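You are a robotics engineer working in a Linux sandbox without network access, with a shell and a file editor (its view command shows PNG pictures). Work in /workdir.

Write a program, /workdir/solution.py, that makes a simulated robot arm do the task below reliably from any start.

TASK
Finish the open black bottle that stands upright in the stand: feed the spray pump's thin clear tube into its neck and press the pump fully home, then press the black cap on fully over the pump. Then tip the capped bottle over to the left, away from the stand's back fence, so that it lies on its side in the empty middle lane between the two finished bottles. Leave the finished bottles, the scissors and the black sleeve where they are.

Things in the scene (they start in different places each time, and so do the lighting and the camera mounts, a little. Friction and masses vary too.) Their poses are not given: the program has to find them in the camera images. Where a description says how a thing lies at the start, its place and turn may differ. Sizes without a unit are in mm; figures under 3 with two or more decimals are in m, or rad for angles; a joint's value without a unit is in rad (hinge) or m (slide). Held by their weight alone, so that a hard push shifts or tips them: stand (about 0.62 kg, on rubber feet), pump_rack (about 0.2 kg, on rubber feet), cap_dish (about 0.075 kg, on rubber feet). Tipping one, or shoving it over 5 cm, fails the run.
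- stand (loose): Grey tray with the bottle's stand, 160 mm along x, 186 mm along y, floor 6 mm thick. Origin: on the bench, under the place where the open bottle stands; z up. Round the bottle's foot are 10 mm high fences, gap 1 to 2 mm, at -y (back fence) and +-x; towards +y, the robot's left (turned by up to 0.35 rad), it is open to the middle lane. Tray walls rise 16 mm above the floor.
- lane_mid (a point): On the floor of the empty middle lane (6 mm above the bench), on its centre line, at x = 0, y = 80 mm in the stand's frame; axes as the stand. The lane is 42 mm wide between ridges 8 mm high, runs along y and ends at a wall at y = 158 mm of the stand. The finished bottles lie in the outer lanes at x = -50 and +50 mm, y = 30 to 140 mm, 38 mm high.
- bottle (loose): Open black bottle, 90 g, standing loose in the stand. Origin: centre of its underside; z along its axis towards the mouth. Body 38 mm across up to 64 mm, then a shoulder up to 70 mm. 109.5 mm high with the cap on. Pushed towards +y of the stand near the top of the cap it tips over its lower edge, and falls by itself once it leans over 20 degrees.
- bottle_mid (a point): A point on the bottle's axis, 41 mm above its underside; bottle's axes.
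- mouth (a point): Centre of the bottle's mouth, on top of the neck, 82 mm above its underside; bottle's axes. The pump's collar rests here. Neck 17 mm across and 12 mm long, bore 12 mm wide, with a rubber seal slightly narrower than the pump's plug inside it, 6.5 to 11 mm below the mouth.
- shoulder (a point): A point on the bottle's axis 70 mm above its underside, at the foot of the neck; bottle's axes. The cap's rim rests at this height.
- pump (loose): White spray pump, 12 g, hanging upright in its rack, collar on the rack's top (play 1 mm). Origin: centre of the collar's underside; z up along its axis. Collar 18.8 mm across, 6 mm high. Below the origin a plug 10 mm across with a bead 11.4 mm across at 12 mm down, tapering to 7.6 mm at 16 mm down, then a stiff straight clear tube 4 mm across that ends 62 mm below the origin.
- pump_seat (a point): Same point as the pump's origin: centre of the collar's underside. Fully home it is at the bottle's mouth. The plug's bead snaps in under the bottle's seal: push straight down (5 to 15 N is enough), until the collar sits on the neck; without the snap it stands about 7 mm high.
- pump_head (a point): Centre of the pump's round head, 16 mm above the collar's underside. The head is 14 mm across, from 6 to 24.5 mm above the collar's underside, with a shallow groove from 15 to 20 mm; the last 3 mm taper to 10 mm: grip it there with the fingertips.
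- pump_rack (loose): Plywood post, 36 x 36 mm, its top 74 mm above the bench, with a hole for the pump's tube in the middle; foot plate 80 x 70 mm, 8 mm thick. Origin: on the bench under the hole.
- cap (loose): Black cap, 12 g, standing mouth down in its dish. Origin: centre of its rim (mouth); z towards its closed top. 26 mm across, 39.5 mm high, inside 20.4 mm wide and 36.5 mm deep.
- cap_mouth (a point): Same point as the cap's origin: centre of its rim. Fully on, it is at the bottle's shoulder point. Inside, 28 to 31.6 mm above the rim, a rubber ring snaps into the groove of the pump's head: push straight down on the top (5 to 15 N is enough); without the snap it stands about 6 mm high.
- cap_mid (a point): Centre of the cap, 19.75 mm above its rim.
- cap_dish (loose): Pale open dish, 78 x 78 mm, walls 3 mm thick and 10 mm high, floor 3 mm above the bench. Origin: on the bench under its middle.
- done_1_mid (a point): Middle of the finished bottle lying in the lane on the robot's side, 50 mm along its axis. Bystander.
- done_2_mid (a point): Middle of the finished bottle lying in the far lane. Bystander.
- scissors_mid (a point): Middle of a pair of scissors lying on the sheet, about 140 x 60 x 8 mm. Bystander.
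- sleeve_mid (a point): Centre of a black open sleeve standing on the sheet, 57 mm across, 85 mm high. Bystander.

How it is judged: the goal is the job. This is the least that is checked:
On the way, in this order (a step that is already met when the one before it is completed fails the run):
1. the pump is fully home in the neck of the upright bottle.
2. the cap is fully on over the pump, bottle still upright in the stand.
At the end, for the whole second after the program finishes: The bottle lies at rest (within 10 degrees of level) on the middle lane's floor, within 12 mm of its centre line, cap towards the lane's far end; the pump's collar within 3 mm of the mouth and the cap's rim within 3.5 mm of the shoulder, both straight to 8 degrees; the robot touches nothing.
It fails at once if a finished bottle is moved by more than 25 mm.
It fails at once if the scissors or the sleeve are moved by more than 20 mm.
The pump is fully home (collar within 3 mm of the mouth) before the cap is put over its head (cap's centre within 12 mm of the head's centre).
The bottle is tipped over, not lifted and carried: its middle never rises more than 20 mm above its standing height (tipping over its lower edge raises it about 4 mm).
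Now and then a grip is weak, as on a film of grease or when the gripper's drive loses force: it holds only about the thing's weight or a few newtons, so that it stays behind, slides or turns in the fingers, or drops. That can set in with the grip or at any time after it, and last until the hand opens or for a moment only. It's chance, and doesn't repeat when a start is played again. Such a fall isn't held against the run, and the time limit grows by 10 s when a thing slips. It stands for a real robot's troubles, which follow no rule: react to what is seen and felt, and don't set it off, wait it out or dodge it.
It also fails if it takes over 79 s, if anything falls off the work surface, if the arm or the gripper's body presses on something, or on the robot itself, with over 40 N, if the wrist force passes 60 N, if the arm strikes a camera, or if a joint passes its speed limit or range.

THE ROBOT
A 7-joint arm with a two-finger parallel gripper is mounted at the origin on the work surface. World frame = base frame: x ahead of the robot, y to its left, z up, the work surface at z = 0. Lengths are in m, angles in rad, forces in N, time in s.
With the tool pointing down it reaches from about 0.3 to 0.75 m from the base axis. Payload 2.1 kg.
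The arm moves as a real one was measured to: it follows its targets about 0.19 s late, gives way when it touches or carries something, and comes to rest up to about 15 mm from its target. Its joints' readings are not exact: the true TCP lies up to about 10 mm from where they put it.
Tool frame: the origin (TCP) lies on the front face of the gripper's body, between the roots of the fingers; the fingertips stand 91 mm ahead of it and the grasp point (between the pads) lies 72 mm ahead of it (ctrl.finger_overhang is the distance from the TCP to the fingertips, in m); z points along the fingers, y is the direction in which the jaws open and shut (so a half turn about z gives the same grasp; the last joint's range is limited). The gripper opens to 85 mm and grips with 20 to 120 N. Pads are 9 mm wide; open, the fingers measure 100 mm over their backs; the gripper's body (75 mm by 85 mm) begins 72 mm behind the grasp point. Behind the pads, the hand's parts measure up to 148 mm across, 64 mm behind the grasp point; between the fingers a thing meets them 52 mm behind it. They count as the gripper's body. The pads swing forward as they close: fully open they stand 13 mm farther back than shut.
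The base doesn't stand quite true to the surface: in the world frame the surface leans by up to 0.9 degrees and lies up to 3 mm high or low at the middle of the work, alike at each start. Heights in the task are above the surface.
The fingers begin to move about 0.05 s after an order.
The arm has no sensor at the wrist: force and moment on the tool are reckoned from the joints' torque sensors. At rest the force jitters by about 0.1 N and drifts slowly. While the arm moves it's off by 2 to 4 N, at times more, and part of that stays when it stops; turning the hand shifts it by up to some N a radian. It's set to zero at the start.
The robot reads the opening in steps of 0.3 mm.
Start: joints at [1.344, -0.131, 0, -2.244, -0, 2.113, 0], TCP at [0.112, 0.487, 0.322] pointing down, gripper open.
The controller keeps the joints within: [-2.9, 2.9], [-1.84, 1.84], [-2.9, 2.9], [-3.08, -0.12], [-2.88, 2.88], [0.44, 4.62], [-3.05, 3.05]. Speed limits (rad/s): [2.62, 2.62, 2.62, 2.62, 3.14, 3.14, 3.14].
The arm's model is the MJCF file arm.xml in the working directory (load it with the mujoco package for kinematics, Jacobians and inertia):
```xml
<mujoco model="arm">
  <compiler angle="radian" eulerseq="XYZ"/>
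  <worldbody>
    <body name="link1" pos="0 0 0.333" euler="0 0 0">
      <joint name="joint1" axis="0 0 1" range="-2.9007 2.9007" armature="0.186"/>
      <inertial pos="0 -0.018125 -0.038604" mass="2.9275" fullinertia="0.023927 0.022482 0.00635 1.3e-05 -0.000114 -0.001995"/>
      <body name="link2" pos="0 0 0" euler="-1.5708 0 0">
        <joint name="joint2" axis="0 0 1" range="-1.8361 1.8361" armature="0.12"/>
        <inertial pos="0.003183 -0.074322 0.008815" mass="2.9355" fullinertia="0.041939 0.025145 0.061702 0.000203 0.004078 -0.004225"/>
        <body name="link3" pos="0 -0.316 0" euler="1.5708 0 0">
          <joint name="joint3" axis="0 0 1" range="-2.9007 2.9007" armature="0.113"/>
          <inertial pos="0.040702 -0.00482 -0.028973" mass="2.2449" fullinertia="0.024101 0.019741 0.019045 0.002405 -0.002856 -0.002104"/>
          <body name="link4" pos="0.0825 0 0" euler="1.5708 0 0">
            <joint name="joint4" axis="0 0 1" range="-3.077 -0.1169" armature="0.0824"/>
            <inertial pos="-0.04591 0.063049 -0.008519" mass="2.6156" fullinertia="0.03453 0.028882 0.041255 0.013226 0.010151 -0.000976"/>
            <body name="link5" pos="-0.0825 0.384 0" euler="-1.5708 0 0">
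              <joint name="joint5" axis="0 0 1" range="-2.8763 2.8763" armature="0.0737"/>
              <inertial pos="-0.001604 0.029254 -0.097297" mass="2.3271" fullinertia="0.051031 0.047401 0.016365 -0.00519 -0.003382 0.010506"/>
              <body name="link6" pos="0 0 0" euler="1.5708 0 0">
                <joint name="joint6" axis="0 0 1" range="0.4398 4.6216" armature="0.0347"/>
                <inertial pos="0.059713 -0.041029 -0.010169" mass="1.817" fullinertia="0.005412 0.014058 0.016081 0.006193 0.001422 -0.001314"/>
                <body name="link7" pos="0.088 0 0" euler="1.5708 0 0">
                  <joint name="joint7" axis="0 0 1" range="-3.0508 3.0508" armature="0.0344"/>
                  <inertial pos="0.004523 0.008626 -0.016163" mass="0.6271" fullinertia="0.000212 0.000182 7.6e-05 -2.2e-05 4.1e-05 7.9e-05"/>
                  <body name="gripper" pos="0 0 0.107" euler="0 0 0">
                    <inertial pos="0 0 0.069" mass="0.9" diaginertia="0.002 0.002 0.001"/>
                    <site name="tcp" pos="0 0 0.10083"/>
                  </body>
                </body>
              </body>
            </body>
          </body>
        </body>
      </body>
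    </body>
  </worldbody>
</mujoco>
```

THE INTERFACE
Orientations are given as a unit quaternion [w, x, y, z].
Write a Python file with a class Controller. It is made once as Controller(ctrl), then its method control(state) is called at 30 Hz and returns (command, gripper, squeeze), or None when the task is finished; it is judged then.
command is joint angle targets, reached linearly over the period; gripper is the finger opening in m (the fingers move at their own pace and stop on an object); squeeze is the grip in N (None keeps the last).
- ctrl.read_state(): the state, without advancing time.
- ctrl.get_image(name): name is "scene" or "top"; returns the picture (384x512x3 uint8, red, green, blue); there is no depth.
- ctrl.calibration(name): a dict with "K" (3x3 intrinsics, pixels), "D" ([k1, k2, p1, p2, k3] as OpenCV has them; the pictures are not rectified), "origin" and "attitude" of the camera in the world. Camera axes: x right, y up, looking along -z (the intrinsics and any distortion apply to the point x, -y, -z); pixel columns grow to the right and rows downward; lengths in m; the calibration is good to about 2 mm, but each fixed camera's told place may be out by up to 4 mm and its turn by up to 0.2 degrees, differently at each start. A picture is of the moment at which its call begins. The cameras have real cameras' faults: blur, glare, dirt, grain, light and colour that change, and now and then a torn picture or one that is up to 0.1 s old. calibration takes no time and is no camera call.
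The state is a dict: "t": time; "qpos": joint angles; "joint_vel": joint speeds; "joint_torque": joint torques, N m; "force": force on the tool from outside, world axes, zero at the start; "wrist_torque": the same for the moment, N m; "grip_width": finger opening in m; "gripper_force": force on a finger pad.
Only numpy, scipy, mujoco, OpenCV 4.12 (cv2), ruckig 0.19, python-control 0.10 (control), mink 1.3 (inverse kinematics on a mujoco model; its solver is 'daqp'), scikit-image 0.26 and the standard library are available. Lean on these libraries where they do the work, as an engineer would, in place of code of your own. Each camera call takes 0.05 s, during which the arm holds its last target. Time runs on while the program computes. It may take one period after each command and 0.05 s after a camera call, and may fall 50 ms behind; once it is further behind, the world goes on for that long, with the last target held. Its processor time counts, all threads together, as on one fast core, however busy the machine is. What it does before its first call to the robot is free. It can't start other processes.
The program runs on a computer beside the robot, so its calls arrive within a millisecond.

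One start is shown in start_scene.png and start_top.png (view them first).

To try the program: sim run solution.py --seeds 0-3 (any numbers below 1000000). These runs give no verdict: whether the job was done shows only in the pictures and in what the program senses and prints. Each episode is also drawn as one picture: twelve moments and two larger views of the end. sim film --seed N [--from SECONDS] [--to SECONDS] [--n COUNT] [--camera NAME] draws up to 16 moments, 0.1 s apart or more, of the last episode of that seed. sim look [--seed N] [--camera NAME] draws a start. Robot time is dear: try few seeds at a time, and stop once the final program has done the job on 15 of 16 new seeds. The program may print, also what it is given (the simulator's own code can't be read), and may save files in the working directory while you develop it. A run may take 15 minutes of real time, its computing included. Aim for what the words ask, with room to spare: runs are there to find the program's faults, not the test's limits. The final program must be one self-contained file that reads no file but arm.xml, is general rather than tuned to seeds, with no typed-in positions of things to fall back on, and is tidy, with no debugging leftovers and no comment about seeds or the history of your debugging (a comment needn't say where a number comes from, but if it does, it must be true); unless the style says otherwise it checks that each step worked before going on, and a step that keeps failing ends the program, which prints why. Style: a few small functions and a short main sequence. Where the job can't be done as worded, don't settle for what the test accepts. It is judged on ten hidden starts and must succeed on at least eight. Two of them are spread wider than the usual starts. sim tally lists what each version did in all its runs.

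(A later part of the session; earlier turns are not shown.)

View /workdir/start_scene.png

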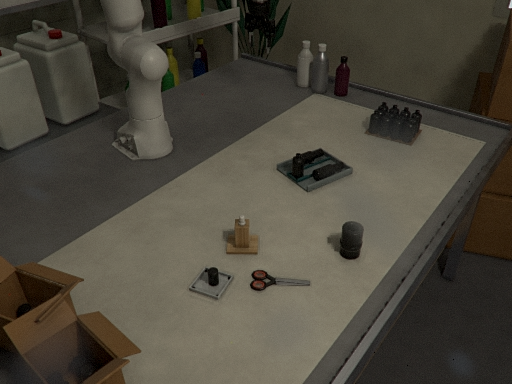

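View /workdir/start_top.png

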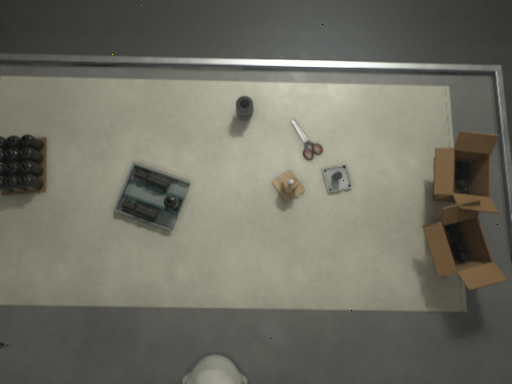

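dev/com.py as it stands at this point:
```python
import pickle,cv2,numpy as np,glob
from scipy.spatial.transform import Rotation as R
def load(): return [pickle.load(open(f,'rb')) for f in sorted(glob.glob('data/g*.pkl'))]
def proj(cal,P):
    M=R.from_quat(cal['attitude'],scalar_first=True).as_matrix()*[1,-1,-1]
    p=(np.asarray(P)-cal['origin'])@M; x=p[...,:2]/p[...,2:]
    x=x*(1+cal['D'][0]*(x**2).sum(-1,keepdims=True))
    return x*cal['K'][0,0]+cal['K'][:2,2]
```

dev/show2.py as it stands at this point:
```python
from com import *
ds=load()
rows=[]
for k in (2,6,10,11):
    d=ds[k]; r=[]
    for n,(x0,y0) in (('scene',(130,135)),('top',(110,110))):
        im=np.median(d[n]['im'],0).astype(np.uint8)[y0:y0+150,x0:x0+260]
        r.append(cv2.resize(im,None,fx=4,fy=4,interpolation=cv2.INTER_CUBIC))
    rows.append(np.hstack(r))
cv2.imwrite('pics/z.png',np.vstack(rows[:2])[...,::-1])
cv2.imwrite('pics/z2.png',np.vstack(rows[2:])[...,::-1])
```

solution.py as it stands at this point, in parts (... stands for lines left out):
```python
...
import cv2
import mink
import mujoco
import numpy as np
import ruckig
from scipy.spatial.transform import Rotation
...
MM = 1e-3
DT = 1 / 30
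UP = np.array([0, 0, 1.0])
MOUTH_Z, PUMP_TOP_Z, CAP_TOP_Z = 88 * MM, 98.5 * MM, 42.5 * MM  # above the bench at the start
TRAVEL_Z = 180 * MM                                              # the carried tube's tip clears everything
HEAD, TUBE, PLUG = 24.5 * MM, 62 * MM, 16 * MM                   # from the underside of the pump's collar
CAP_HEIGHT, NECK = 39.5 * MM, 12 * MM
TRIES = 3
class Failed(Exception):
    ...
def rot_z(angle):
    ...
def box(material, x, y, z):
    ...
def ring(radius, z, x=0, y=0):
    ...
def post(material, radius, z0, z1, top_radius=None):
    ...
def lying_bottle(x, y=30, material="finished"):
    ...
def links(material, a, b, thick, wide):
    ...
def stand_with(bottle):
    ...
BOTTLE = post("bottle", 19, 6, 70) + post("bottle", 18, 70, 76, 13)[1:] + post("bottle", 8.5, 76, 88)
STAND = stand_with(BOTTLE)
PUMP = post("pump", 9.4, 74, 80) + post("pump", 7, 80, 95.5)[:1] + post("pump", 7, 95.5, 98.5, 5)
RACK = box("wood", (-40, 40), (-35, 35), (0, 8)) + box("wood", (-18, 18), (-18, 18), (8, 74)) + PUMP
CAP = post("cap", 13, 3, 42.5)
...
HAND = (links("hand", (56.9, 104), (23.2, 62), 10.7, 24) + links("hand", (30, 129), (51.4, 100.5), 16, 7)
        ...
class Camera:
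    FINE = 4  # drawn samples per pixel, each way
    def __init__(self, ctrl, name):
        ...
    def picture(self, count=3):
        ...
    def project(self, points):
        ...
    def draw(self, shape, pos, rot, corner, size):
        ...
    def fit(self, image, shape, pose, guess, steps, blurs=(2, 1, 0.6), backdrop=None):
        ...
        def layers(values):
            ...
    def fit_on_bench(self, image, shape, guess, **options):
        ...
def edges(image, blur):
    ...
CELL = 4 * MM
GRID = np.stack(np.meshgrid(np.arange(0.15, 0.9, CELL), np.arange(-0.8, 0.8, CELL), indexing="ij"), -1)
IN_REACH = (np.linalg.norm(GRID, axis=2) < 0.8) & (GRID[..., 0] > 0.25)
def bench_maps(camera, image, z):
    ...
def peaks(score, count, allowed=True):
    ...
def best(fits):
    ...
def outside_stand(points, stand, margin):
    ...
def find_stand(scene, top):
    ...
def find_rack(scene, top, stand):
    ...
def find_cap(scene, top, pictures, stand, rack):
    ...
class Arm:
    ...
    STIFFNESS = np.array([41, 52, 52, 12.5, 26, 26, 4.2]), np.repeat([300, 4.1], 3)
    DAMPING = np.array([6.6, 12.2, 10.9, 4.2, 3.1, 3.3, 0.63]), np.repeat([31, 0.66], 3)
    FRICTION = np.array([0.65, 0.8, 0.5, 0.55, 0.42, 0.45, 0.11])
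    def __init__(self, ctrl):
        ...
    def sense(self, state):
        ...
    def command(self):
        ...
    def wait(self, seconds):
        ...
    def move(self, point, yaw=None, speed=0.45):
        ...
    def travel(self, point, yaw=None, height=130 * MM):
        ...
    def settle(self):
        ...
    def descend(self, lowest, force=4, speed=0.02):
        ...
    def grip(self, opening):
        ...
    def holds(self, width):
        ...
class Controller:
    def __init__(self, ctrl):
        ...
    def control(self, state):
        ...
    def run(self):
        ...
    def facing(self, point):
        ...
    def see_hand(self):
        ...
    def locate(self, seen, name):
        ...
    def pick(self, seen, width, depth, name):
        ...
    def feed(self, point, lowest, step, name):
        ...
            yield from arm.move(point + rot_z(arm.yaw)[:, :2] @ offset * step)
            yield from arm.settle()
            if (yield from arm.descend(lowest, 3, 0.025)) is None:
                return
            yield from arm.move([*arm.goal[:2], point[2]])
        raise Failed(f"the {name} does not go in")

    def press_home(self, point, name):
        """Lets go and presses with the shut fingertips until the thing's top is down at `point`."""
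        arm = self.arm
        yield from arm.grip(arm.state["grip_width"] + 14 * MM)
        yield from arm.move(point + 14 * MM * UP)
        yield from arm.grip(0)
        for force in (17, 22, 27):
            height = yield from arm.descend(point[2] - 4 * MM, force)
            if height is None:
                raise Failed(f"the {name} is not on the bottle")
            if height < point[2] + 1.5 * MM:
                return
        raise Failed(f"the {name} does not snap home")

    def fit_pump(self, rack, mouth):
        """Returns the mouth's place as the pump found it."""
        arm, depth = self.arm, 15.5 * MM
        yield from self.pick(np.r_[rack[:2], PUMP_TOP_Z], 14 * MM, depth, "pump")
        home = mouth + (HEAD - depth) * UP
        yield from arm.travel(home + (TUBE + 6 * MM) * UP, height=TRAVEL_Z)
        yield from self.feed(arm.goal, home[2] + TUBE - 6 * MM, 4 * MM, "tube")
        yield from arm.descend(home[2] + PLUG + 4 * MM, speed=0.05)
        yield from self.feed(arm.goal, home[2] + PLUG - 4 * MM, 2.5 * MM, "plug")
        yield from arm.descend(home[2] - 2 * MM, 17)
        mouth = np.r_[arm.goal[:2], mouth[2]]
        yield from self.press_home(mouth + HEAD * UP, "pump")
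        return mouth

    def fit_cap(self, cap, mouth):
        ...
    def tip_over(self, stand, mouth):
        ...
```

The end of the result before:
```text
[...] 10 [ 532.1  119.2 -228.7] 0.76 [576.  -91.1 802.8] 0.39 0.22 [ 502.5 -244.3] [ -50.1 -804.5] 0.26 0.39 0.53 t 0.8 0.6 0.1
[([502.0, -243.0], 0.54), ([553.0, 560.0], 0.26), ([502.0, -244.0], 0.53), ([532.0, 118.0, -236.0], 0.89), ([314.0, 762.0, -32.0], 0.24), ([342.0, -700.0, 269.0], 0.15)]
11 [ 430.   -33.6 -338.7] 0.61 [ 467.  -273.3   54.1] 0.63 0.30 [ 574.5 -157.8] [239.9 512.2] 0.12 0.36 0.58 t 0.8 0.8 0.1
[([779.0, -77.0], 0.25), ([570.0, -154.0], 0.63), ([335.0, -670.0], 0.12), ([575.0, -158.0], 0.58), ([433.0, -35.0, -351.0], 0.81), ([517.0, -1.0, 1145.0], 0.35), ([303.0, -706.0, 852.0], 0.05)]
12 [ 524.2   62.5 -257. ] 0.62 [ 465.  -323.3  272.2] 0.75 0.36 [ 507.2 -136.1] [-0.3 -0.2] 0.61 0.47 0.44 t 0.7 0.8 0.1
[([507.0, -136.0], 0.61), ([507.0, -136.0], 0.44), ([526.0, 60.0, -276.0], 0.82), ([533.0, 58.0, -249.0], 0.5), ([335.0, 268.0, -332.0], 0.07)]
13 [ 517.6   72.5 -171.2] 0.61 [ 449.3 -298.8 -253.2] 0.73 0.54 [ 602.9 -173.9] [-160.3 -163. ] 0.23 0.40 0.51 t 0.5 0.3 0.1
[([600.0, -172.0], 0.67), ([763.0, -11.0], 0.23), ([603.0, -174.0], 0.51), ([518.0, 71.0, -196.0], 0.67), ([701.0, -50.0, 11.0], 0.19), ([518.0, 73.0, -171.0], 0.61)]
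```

```bash
cd /workdir; cat > dev/wrap.py <<'E'

import pickle, glob, inspect, traceback
np.set_printoptions(precision=1, suppress=True, linewidth=200)
LOG=dict(steps=[],pics=[],fits=[]); ME=[]
def now(): return '%5.1f'%ME[0].arm.state['t'] if ME else ''
def fmt(v): return v*1e3 if isinstance(v,np.ndarray) else (round(float(v)*1e3,1) if isinstance(v,float) else v)
def trace(cls,name):
    f=getattr(cls,name)
    def g(self,*a,**k):
        r=yield from f(self,*a,**k); arm=ME[0].arm
        print(now(),name,*[fmt(x) for x in a],'->',fmt(r),'| tip',arm.tip*1e3,'w %.1f'%(arm.state['grip_width']*1e3))
        if name in('pick','feed','press_home'): LOG['pics'].append((name,arm.state['t'],arm.tip,arm.rot,ME[0].scene.ctrl.get_image('scene'))) if SNAP else 0
        return r
    setattr(cls,name,g)
SNAP=False
trace(Arm,'descend')
for n,f in list(vars(Controller).items()):
    if inspect.isgeneratorfunction(f) and n!='run': trace(Controller,n)
_fit=Camera.fit
def fit(self,image,shape,pose,guess,steps,*a,**k):
    r=_fit(self,image,shape,pose,guess,steps,*a,**k)
    if ME and ME[0].arm.state['t']>3:
        print(now(),'  fit',len(shape),r[0]*1e3,'%.2f'%r[1]); LOG['fits'].append((len(shape),image.astype(np.uint8),pose(guess),pose(r[0]),ME[0].arm.state['t']))
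    return r
Camera.fit=fit
_c=Controller.control
def control(self,st):
    if not ME: ME.append(self)
    try: r=_c(self,st)
    except Exception: traceback.print_exc(); r=None
    LOG['steps'].append(dict(st,tip=self.arm.tip,goal=self.arm.goal,u=r and r[0],op=self.arm.opening))
    if r is None:
        LOG['cal']={n:self.scene.ctrl.calibration(n) for n in('scene','top')}; LOG['first']=dict(scene=self.scene.first.astype(np.uint8),top=self.top.first.astype(np.uint8))
        LOG['last']={n:self.scene.ctrl.get_image(n) for n in('scene','top')}
        k=len(glob.glob('data/r*.pkl')); pickle.dump(LOG,open('data/r%03d.pkl'%k,'wb')); print('log',k,now())
    return r
Controller.control=control
E
cat > dev/go.sh <<'E'
cat solution.py dev/wrap.py > dev/run.py; sim run dev/run.py --seeds $1
E
cat > dev/plot.py <<'E'
from com import *
import sys,matplotlib.pyplot as P
d=pickle.load(open('data/r%03d.pkl'%int(sys.argv[1]),'rb')); L=d['steps']
if len(sys.argv)>2: L=[l for l in L if float(sys.argv[2])<l['t']<float(sys.argv[3])]
g=lambda k:np.array([l[k] for l in L]); t=g('t')
f,a=P.subplots(4,figsize=(20,11),sharex=True); a[0].plot(t[2:],(g('tip')[2:]-g('goal')[:-2,:3])*1e3); a[0].set_ylim(-6,6);a[1].plot(t,g('force')); a[2].plot(t,g('tip')[:,2]*1e3);a[3].plot(t,g('grip_width')*1e3,t,g('gripper_force'));[x.grid() for x in a]
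P.tight_layout();P.savefig('pics/z2.png',dpi=80)
E
sh dev/go.sh 2; python dev/plot.py 0
```

View /workdir/pics/z2.png

```text
seed 2: ran (68.42 s, 1.57 s of it while the program computed)
  peaks (forces smoothed over 0.04 s; joint_speed as a share of its limit): {'wrist_N': 17.91, 'joint_speed': 0.52}
  printed:
      5.0   fit 14 [-1.6 -4. ] 0.65
      7.5 descend 72.7 -> 93.6 | tip [551.9  -1.5  93.9] w 0.0
      9.8 descend 81.6 -> 93.5 | tip [559.9 -13.5  93.8] w 0.0
      9.8 locate [548.7  -1.   88. ] bottle's mouth -> [559.1 -12.8  93.5] | tip [559.9 -13.5  93.8] w 0.0
     12.7   fit 14 [ 1.7 -3.9] 0.58
     15.3 descend 83.4 -> 104.1 | tip [ 548.2 -217.9  104.9] w 0.0
     17.4 descend 92.1 -> 104.5 | tip [ 555.8 -226.8  104.8] w 0.0
     17.4 locate [ 548.  -215.1   98.5] pump -> [ 556.2 -226.7  104.5] | tip [ 555.8 -226.8  104.8] w 0.0
     20.5 pick [ 548.  -215.1   98.5] 14.0 15.5 pump -> None | tip [ 555.3 -226.6  178.4] w 10.7
     24.1 descend 158.5 3 25.0 -> None | tip [558.1 -12.7 158.2] w 10.7
     24.1 feed [559.1 -12.8 170.5] 158.5 4.0 tube -> None | tip [558.1 -12.7 158.2] w 10.7
     25.3 descend 122.5 -> None | tip [558.9 -12.8 122.2] w 10.7
     25.8 descend 114.5 3 25.0 -> None | tip [558.7 -12.8 114. ] w 10.7
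     25.8 feed [559.1 -12.8 121.1] 114.5 2.5 plug -> None | tip [558.7 -12.8 114. ] w 10.7
     27.4 descend 100.5 17 -> 101.9 | tip [559.6 -12.5 102.6] w 10.7
     30.8 descend 114.0 17 -> 117.8 | tip [559.  -12.7 118.2] w 0.0
     30.8 press_home [559.1 -12.8 118. ] pump -> None | tip [559.  -12.7 118.2] w 0.0
     30.8 fit_pump [ 548.  -215.1  155.8] [559.1 -12.8  93.5] -> [559.1 -12.8  93.5] | tip [559.  -12.7 118.2] w 0.0
     33.7   fit 14 [ 6.  -4.3] 0.58
     36.2 descend 27.2 -> 50.1 | tip [ 425.1 -441.7   50.6] w 0.0
     38.4 descend 38.1 -> 50.0 | tip [ 435.8 -449.    50.3] w 0.0
     38.4 locate [ 428.1 -436.2   42.5] cap -> [ 435.4 -448.5   50. ] | tip [ 435.8 -449.    50.3] w 0.0
     41.8 pick [ 428.1 -436.2   42.5] 26.0 18.0 cap -> None | tip [ 434.1 -447.1  178.5] w 23.7
     45.6 descend 125.0 3 25.0 -> None | tip [558.7 -13.2 125. ] w 23.7
     45.6 feed [559.1 -12.8 145.5] 125.0 4.0 pump's head -> None | tip [558.7 -13.2 125. ] w 23.7
     46.5 descend 116.0 3 25.0 -> 120.4 | tip [559.2 -12.1 120.9] w 23.7
     48.7 descend 116.0 3 25.0 -> 120.6 | tip [558.  -11.6 121.2] w 23.7
     50.3 descend 116.0 3 25.0 -> 120.5 | tip [560.2 -13.1 121. ] w 23.7
     52.5 descend 116.0 3 25.0 -> 120.4 | tip [559.8 -11.9 120.9] w 23.7
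     54.8 descend 116.0 3 25.0 -> 120.8 | tip [558.3 -13.7 121.5] w 23.7
     56.4 descend 116.0 3 25.0 -> 120.5 | tip [558.4 -11.  121. ] w 23.7
     58.1 descend 116.0 3 25.0 -> 120.7 | tip [559.5 -14.2 121.2] w 23.7
     60.3 descend 116.0 3 25.0 -> 120.9 | tip [557.  -13.1 121.5] w 23.7
     62.6 descend 116.0 3 25.0 -> 120.4 | tip [560.9 -12.3 120.9] w 23.7
     64.3 descend 116.0 3 25.0 -> 120.5 | tip [556.6 -11.  121.2] w 23.7
     66.7 descend 116.0 3 25.0 -> 120.6 | tip [561.5 -13.8 121.1] w 23.7
    Stopped: the pump's collar does not go in
    log 0  67.0
seed 2 drawn, picture: /workdir/pics/film_17_2.png
1 run
```

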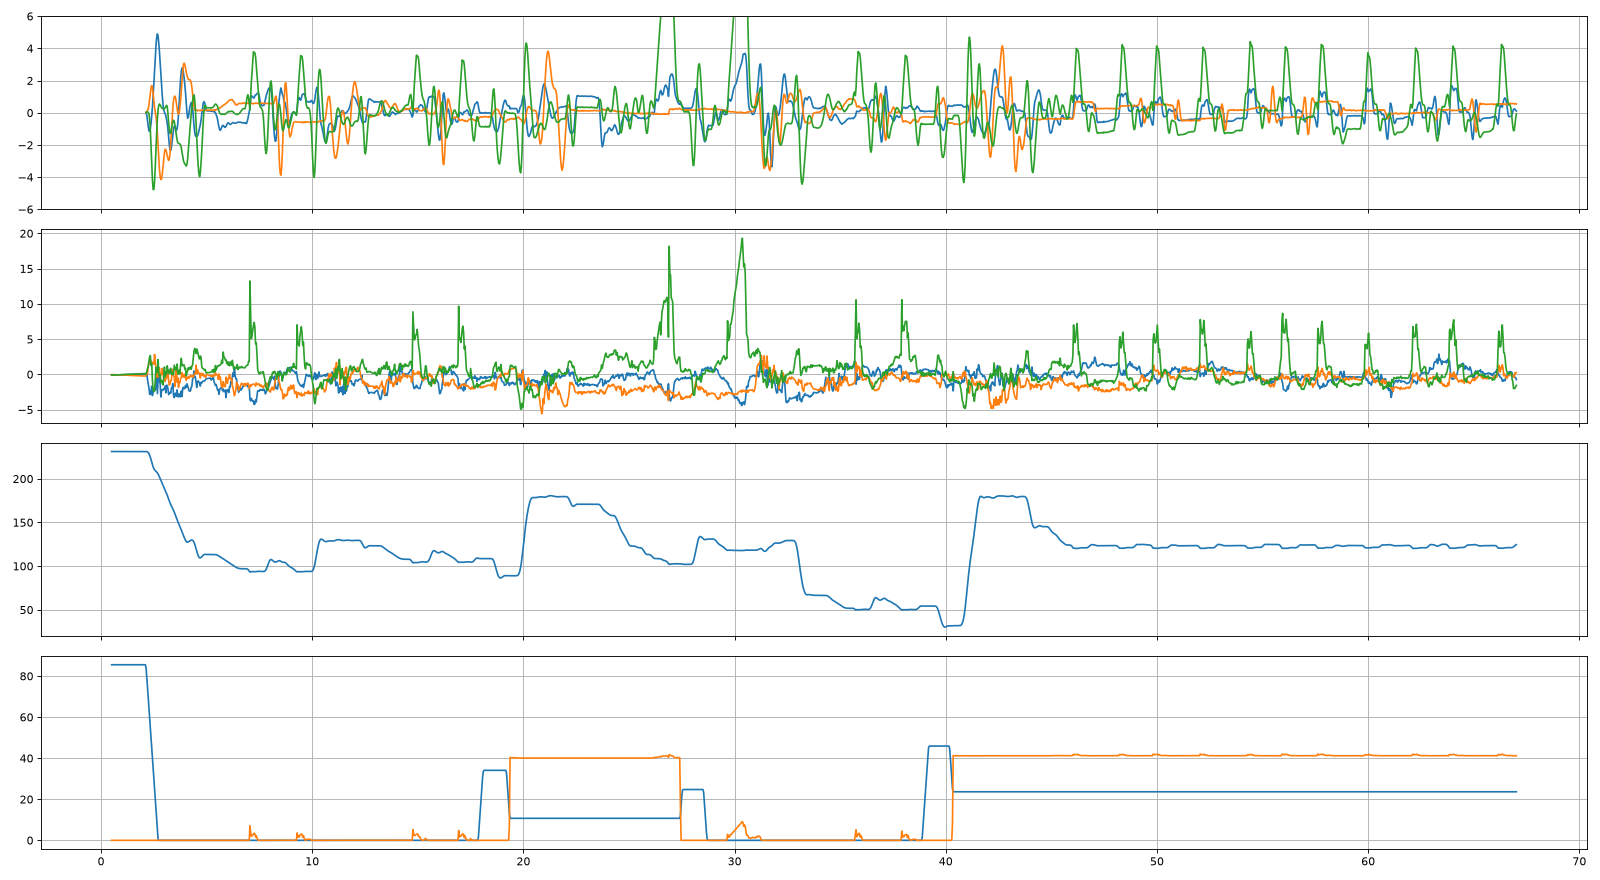

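```bash
cd /workdir; cat > dev/wr.py <<'E'
from com import *
import sys
np.set_printoptions(precision=2,suppress=True,linewidth=200)
d=pickle.load(open('data/r000.pkl','rb')); L=d['steps']
g=lambda k:np.array([l[k] for l in L]); t=g('t');F=g('force');T=g('wrist_torque');P=g('tip')
from scipy.signal import find_peaks
lag=P[2:,2]-g('goal')[:-2,2]
for i in find_peaks(lag,height=.003,distance=20)[0]+2:
    if F[i-1:i+2,2].mean()-F[i-12:i-8,2].mean()<2.5: continue
    f=F[i-2:i+2].mean(0)-F[i-11:i-7].mean(0); m=T[i-2:i+2].mean(0)-T[i-11:i-7].mean(0)
    if f[2]>7: f=F[i-2:i+2].mean(0)-F[i-32:i-27].mean(0); m=T[i-2:i+2].mean(0)-T[i-32:i-27].mean(0)
    h=-.0906-(.0215 if t[i]>45 else 0)
    print('%.1f'%t[i],P[i]*1e3,f,m,'contact',np.array([(h*f[0]-m[1]),(m[0]+h*f[1])])/f[2]*1e3)
x,y=proj(d['cal']['scene'],np.array([.5487,-.001,.1])).astype(int)
cv2.imwrite('pics/z.png',np.hstack([cv2.resize(cv2.convertScaleAbs(im[y-40:y+35,x-35:x+35],alpha=1.8),None,fx=10,fy=10,interpolation=cv2.INTER_CUBIC) for im in (d['first']['scene'],d['fits'][0][1],d['fits'][2][1],d['last']['scene'])])[...,::-1])
E
python dev/wr.py
```

View /workdir/pics/z.png

View /workdir/pics/film_17_2.png

```text
7.2 [552.26  -1.53  93.54] [-2.33 -0.01  5.27] [ 0.1   0.41 -0.07] contact [-38.15  19.98]
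9.4 [559.96 -13.48  93.49] [-1.92 -0.74  4.44] [-0.05  0.25 -0.07] contact [-17.51   3.2 ]
14.9 [ 548.06 -217.84  103.98] [-2.16  0.41  4.04] [ 0.34  0.51 -0.05] contact [-79.07  75.24]
17.1 [ 555.7  -226.79  104.37] [-1.94  0.01  4.68] [ 0.17  0.47 -0.04] contact [-62.46  35.89]
26.8 [560.67 -12.89 104.93] [-0.96 -0.84  3.62] [ 0.1   0.1  -0.08] contact [-3.73 48.39]
30.3 [562.23 -12.79 117.81] [-0.95  0.46  6.81] [0.03 0.23 0.01] contact [-20.76  -1.6 ]
35.9 [ 424.84 -441.52   50.02] [-1.45  2.28  5.12] [0.52 0.58 0.06] contact [-86.98  61.37]
38.1 [ 435.74 -449.06   49.98] [-1.52  0.81  4.61] [ 0.31  0.26 -0.04] contact [-25.8   50.66]
46.2 [560.01 -12.11 120.28] [-0.49 -0.47  4.72] [ 0.32  0.33 -0.05] contact [-58.72  78.51]
48.4 [558.97 -11.59 120.51] [-1.34  0.7   5.43] [ 0.21  0.17 -0.01] contact [-4.51 24.83]
50.0 [561.   -13.08 120.43] [-1.22  1.42  6.53] [0.27 0.19 0.02] contact [-7.89 16.33]
52.2 [560.36 -11.9  120.36] [-0.34  0.31  6.92] [0.09 0.24 0.03] contact [-29.28   8.65]
54.4 [559.7  -13.86 120.7 ] [-0.96  0.63  5.5 ] [ 0.39 -0.   -0.06] contact [19.59 57.39]
56.1 [559.43 -11.02 120.38] [-1.83  0.02  6.65] [ 0.1   0.14 -0.07] contact [10.32 15.39]
57.8 [560.68 -14.2  120.53] [-1.11  1.72  6.1 ] [0.41 0.14 0.01] contact [-3.08 35.99]
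60.0 [558.51 -13.18 120.84] [-0.46  1.01  5.69] [ 0.28 -0.1  -0.02] contact [26.08 29.54]
62.2 [561.35 -12.33 120.32] [0.04 1.79 6.28] [0.19 0.29 0.12] contact [-46.6   -1.79]
64.0 [558.07 -11.1  120.43] [-2.44  1.58  6.45] [ 0.25  0.06 -0.04] contact [33.42 11.66]
66.3 [562.06 -13.84 120.53] [-0.86  1.17  5.7 ] [ 0.36  0.16 -0.  ] contact [-11.83  39.26]
```

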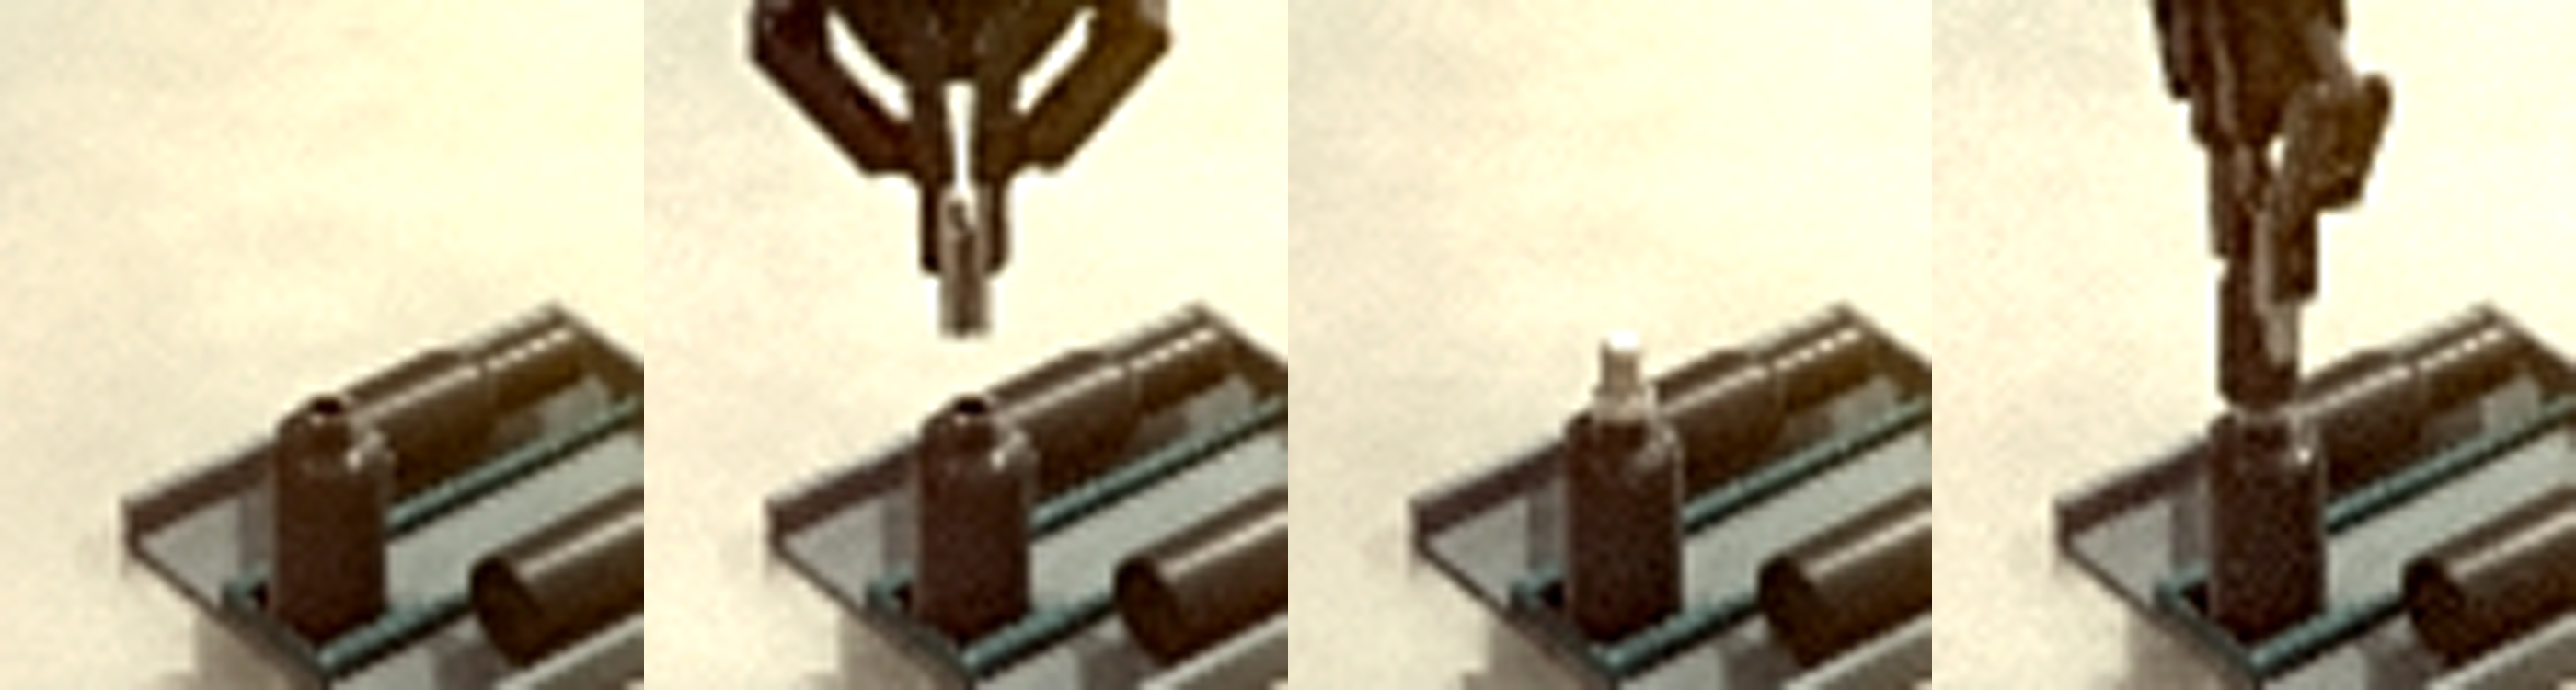

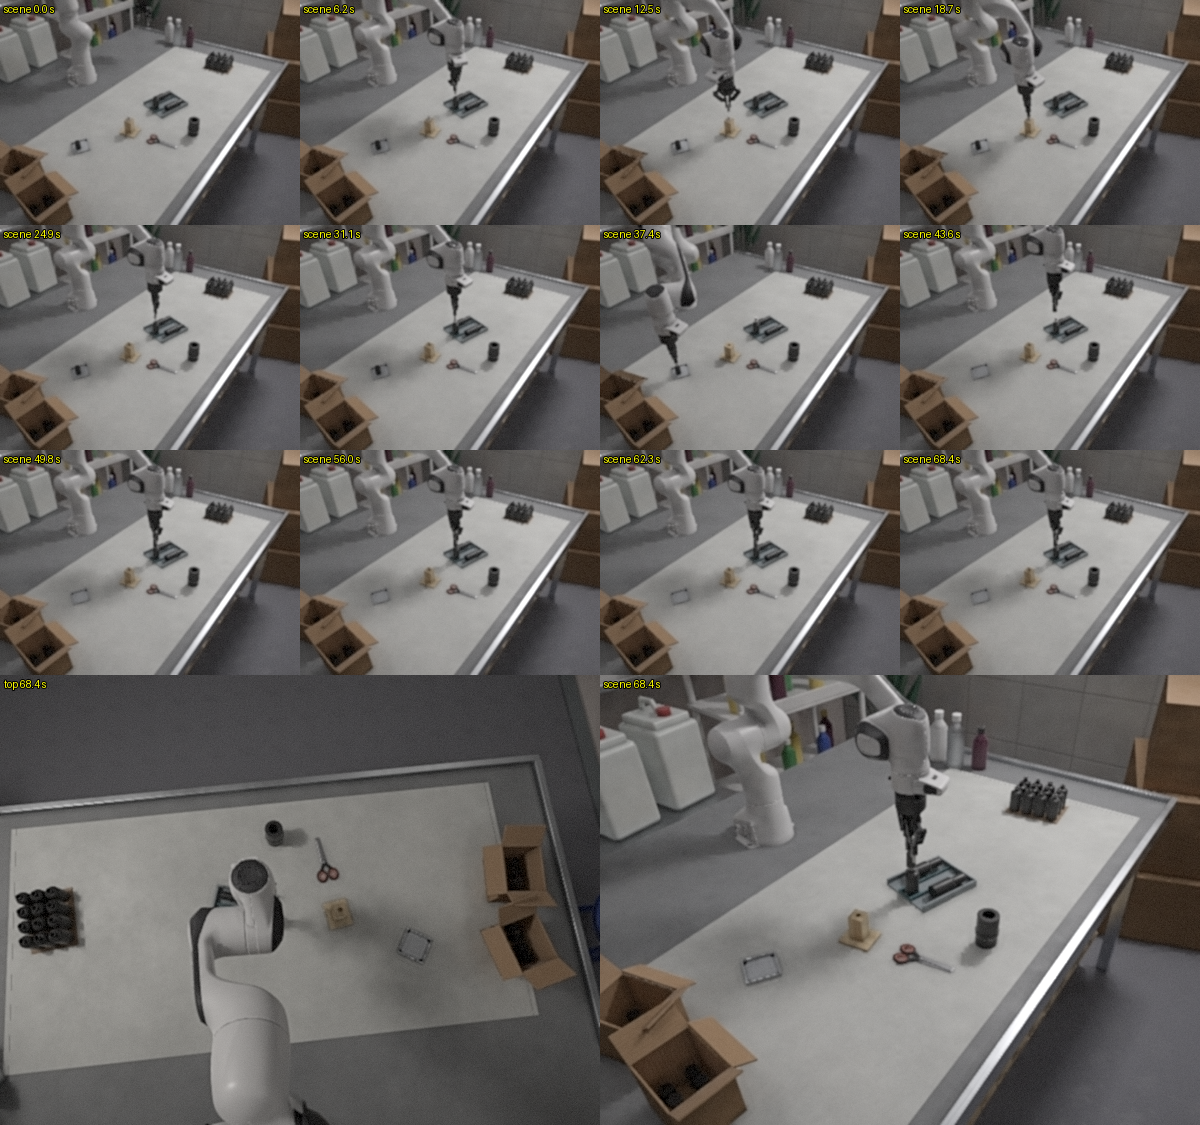

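```bash
cd /workdir; cat > dev/capsim.py <<'E'
import mujoco,numpy as np,sys
from multiprocessing import Pool
def ringxml(n,ri,ro,z0,z1):
    return ''.join(f'<geom type="box" size="{(ro-ri)/2} {ro*np.tan(np.pi/n)*.95} {(z1-z0)/2}" pos="{(ri+ro)/2*np.cos(a)} {(ri+ro)/2*np.sin(a)} {(z0+z1)/2}" euler="0 0 {a}" mass="0.001"/>' for a in np.arange(n)*2*np.pi/n+.1)
cone=' '.join(f'{r*np.cos(a)} {r*np.sin(a)} {z}' for r,z in((.007,.1035),(.005,.1065)) for a in np.arange(16)*np.pi/8)
X=f'''<mujoco><compiler angle="radian"/><option timestep="0.001" integrator="implicitfast" cone="elliptic" impratio="5"/>
<default><geom solref="0.004 1" solimp="0.95 0.99 0.001"/></default><asset><mesh name="c" vertex="{cone}"/></asset>
<worldbody><geom type="plane" size="1 1 1"/><geom type="box" size=".002 .025 .005" pos=".0225 0 .005"/><geom type="box" size=".002 .025 .005" pos="-.0225 0 .005"/><geom type="box" size=".025 .002 .005" pos="0 -.0225 .005"/>
<body name="b"><freejoint/><geom type="cylinder" size=".019 .035" pos="0 0 .035" mass=".085"/><geom type="cylinder" size=".0085 .006" pos="0 0 .076" mass=".005"/>
<geom type="cylinder" size=".0094 .003" pos="0 0 .085" mass=".006"/><geom type="cylinder" size=".007 .00775" pos="0 0 .09575" mass=".005"/><geom type="mesh" mesh="c" mass=".001"/></body>
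<body name="h" gravcomp="1"><inertial pos="0 0 0" mass="3" diaginertia=".02 .02 .02"/>
<joint type="slide" axis="1 0 0" damping="130" frictionloss=".5"/><joint type="slide" axis="0 1 0" damping="130" frictionloss=".5"/><joint type="slide" axis="0 0 1" damping="130" frictionloss=".5"/>
<joint axis="1 0 0" damping="3"/><joint axis="0 1 0" damping="3"/>{ringxml(12,.0102,.013,0,.0365)}</body></worldbody></mujoco>'''
m=mujoco.MjModel.from_xml_string(X); d=mujoco.MjData(m)
def trial(way,seed,sig=2.0):
    # way: (T, along a mm, rim z over collar top mm, tilt deg: + = top leans to +a)
    r=np.random.default_rng(seed); m.geom_friction[:,0]=r.uniform(.25,.7); m.geom_friction[0,0]=.8
    off=np.r_[r.normal(0,sig,2).clip(-3.5,3.5),r.normal(0,.6),r.normal(0,1.2,2)]; ang=r.uniform(0,6.28) if DIR is None else DIR+r.normal(0,.2); a=np.array([np.cos(ang),np.sin(ang)]); b=np.array([-a[1],a[0]])
    def tg(w):
        w=np.r_[w,0,0][:5]; p=w[0]*a+w[3]*b; t=w[2]*a+w[4]*b
        return np.r_[(p+off[:2])*1e-3,.088+(w[1]+off[2])*1e-3,np.radians([-t[1]+off[3],t[0]+off[4]])]
    mujoco.mj_resetData(m,d); last=tg([0,20,0]); d.qpos[7:]=last; K=np.array([1300,1300,1200,100,100]); ph=r.uniform(0,6.28,3); pk=0
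    for T,*w in [(0.6,0,4,0)]+way:
        nx=tg(w); n=int(T*200)
        for i in range(n):
            u=(i+1)/n; v=(nx-last)/T*6*u*(1-u); u=u*u*(3-2*u); q=last+u*(nx-last); q[:3]+=.0005*np.sin(d.time*15+ph)
            d.qfrc_applied[6:]=K*(q-d.qpos[7:])+m.dof_damping[6:]*v; mujoco.mj_step(m,d,5)
        last=nx
    return d.qpos[9]<.088-.005 and d.xmat[1][8]>.99
DIR=None
def job(a): return trial(*a)
S={'straight':[(.8,0,-8,0)]}
for th in(8,11,14):
  for s in(3,5):
    S[f'lean th{th} s{s}']=[(.6,-s,3,-th),(.6,-s,-2,-th),(.8,0,-8,0)]
    for z in(0,-1.5):
      S[f'sweep th{th} s{s} z{z}']=[(.6,-s,3,-th),(.4,-s,z,-th),(.5,4,z,-th*.7),(.5,3,-4,0),(.4,0,-8,0)]
if __name__=='__main__':
  with Pool(4) as p:
    for k,w in S.items(): print(k,np.mean(p.map(job,[(w,s) for s in range(60)])),flush=True)
E
time python dev/capsim.py
```

```text
straight 0.16666666666666666
lean th8 s3 0.11666666666666667
sweep th8 s3 z0 0.5
sweep th8 s3 z-1.5 0.5333333333333333
lean th8 s5 0.05
sweep th8 s5 z0 0.5666666666666667
sweep th8 s5 z-1.5 0.65
lean th11 s3 0.5333333333333333
sweep th11 s3 z0 0.6166666666666667
sweep th11 s3 z-1.5 0.7
lean th11 s5 0.4
sweep th11 s5 z0 0.6333333333333333
sweep th11 s5 z-1.5 0.7333333333333333
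lean th14 s3 0.7
sweep th14 s3 z0 0.7
sweep th14 s3 z-1.5 0.7
lean th14 s5 0.7333333333333333
sweep th14 s5 z0 0.7833333333333333
sweep th14 s5 z-1.5 0.7833333333333333

real	0m27.963s
user	1m41.332s
sys	0m0.158s
```

```bash
cd /workdir; cat > dev/capopt.py <<'E'
from capsim import *
np.set_printoptions(precision=1,suppress=True,linewidth=200)
def wob(th,s,z0,z1,turn,lead):
    n=int(turn*8); W=[]
    for i in range(n+1):
        a=i*np.pi/4; W.append((.6 if i==0 else .15,s*np.cos(a+lead),3 if i==0 else z0+(z1-z0)*i/n,th*np.cos(a),s*np.sin(a+lead),th*np.sin(a)))
    return W+[(.6,0,-8,0)]
def zig(x):
    th,s,z,b,s2,z2,th2,s3,z3,th3=x
    return [(.6,-s,4,-th),(.4,-s,z,-th),(.25,-s,z,-th,b),(.35,-s*.5+s2*.5,(z+z2)/2,-(th+th2)/2,-b),(.3,s2,z2,-th2),(.4,s3,z3,-th3),(.4,0,-8,0)]
if __name__=='__main__':
  with Pool(4) as p:
    for th in(8,12):
      for s in(-3,0,3):
        for z in((0,-2),(-1,-4)):
          print('wob',th,s,z,np.mean(p.map(job,[(wob(th,s,*z,1.25,0),k) for k in range(40)])),flush=True)
    mu=np.array([14,4,-1,1,4,-1.5,10,3,-4,2.]); sd=np.array([3,2,1.2,2,2,1.2,3,2,1.5,3]); r=np.random.default_rng(0)
    for it in range(9):
        P=mu+sd*r.normal(size=(24,10)); P[0]=mu
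        sc=np.array([np.mean(p.map(job,[(zig(x),k+it*40) for k in range(40)])) for x in P])
        e=P[np.argsort(-sc)[:6]]; mu=e.mean(0); sd=.6*sd+.4*e.std(0); print(it,sc[0],sc.mean(),sc.max(),mu,sd,flush=True)
E
time python dev/capopt.py
```

```text
wob 8 -3 (0, -2) 0.8
wob 8 -3 (-1, -4) 0.85
wob 8 0 (0, -2) 0.35
wob 8 0 (-1, -4) 0.55
wob 8 3 (0, -2) 0.175
wob 8 3 (-1, -4) 0.375
wob 12 -3 (0, -2) 0.975
wob 12 -3 (-1, -4) 1.0
wob 12 0 (0, -2) 0.975
wob 12 0 (-1, -4) 1.0
wob 12 3 (0, -2) 0.825
wob 12 3 (-1, -4) 0.95
0 0.825 0.7614583333333332 0.975 [13.   6.7 -1.1  1.4  4.7 -1.3 10.8  3.6 -5.4  4.4] [2.5 1.7 1.1 1.9 1.5 1.1 2.9 2.  1.7 3.4]
1 0.975 0.9479166666666666 1.0 [11.1  8.6 -0.2  1.3  5.8 -1.4  9.4  3.4 -4.6  6.6] [2.4 1.6 0.9 1.9 1.5 1.1 2.2 1.5 1.7 3.4]
2 1.0 0.9729166666666668 1.0 [11.5  8.6 -0.6  1.4  7.1 -2.  10.2  4.3 -5.6  6.2] [2.1 1.2 0.8 1.8 1.2 1.  2.4 1.2 1.6 3.4]
3 1.0 0.990625 1.0 [10.7  8.9 -0.8  0.8  7.7 -2.2 10.3  4.5 -6.   7.7] [2.  1.2 0.8 1.9 1.2 0.9 1.8 1.3 1.4 3.4]
4 1.0 0.9968749999999998 1.0 [11.3  8.2 -1.5  0.4  6.9 -2.3 10.3  4.8 -5.9  9.4] [1.6 1.1 0.8 1.5 1.  0.9 1.6 1.1 1.1 3.3]
5 0.975 0.9739583333333334 0.975 [10.9  7.8 -1.3 -0.7  6.6 -2.1 10.2  5.4 -5.4  8.1] [1.7 1.  0.7 1.6 0.8 0.8 1.3 1.2 0.9 3.2]
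6 0.975 0.9739583333333334 1.0 [10.9  8.8 -1.  -1.6  6.6 -2.7 10.5  4.7 -5.2  7.9] [1.9 0.9 0.6 1.6 0.9 0.7 1.4 1.  0.9 2.5]
7 0.975 0.9791666666666666 1.0 [ 8.5  9.  -0.8 -1.9  7.  -2.7 11.3  4.6 -5.1  7.5] [1.8 0.8 0.6 1.5 0.9 0.6 1.5 1.  1.  2.1]
8 1.0 1.0 1.0 [ 7.7  9.4 -0.8 -2.7  7.  -2.3 10.5  4.4 -6.3  7.1] [1.7 0.7 0.5 1.2 0.9 0.5 1.5 0.8 0.9 2. ]

real	5m22.616s
user	18m24.049s
sys	0m0.711s
```

```bash
cd /workdir; sed -i 's/r.normal(0,.6),r.normal(0,1.2,2)/r.normal(0,1.),r.normal(0,1.5,2)/; s/q\[:3\]+=.0005/q[:3]+=.001/; s/clip(-3.5,3.5)/clip(-4.5,4.5)/; s/sig=2.0/sig=2.3/' dev/capsim.py; cat > dev/capopt2.py <<'E'
from capopt import *
S={'wob':wob(12,-2,-1,-4,1.25,0),'wob.75':wob(12,-3,-1,-4,.75,0)}
for th in(10,12,14):
 for s in(6,8):
  for z in(-1,-2):
    S[f'zig {th} {s} {z}']=[(.6,-s,4,-th),(.4,-s,z,-th),(.7,s-1,z-1,-th),(.4,4,-6,-th*.7),(.5,0,-8,0)]
    S[f'zig3 {th} {s} {z}']=[(.6,-s,4,-th),(.4,-s,z,-th),(.7,s-1,z-1.5,-th),(.8,0,-8,0)]
with Pool(4) as p:
    for k,w in S.items(): print(k,np.mean(p.map(job,[(w,s) for s in range(160)])),flush=True)
E
time python dev/capopt2.py
```

```text
wob 1.0
wob.75 0.95625
zig 10 6 -1 0.91875
zig3 10 6 -1 0.9
zig 10 6 -2 0.93125
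zig3 10 6 -2 0.925
zig 10 8 -1 0.9625
zig3 10 8 -1 0.9625
zig 10 8 -2 0.96875
zig3 10 8 -2 0.975
zig 12 6 -1 0.925
zig3 12 6 -1 0.93125
zig 12 6 -2 0.925
zig3 12 6 -2 0.94375
zig 12 8 -1 0.96875
zig3 12 8 -1 0.975
zig 12 8 -2 0.98125
zig3 12 8 -2 0.98125
zig 14 6 -1 0.90625
zig3 14 6 -1 0.90625
zig 14 6 -2 0.93125
zig3 14 6 -2 0.93125
zig 14 8 -1 0.9375
zig3 14 8 -1 0.94375
zig 14 8 -2 0.9375
zig3 14 8 -2 0.94375

real	2m2.778s
user	7m58.209s
sys	0m0.121s
```

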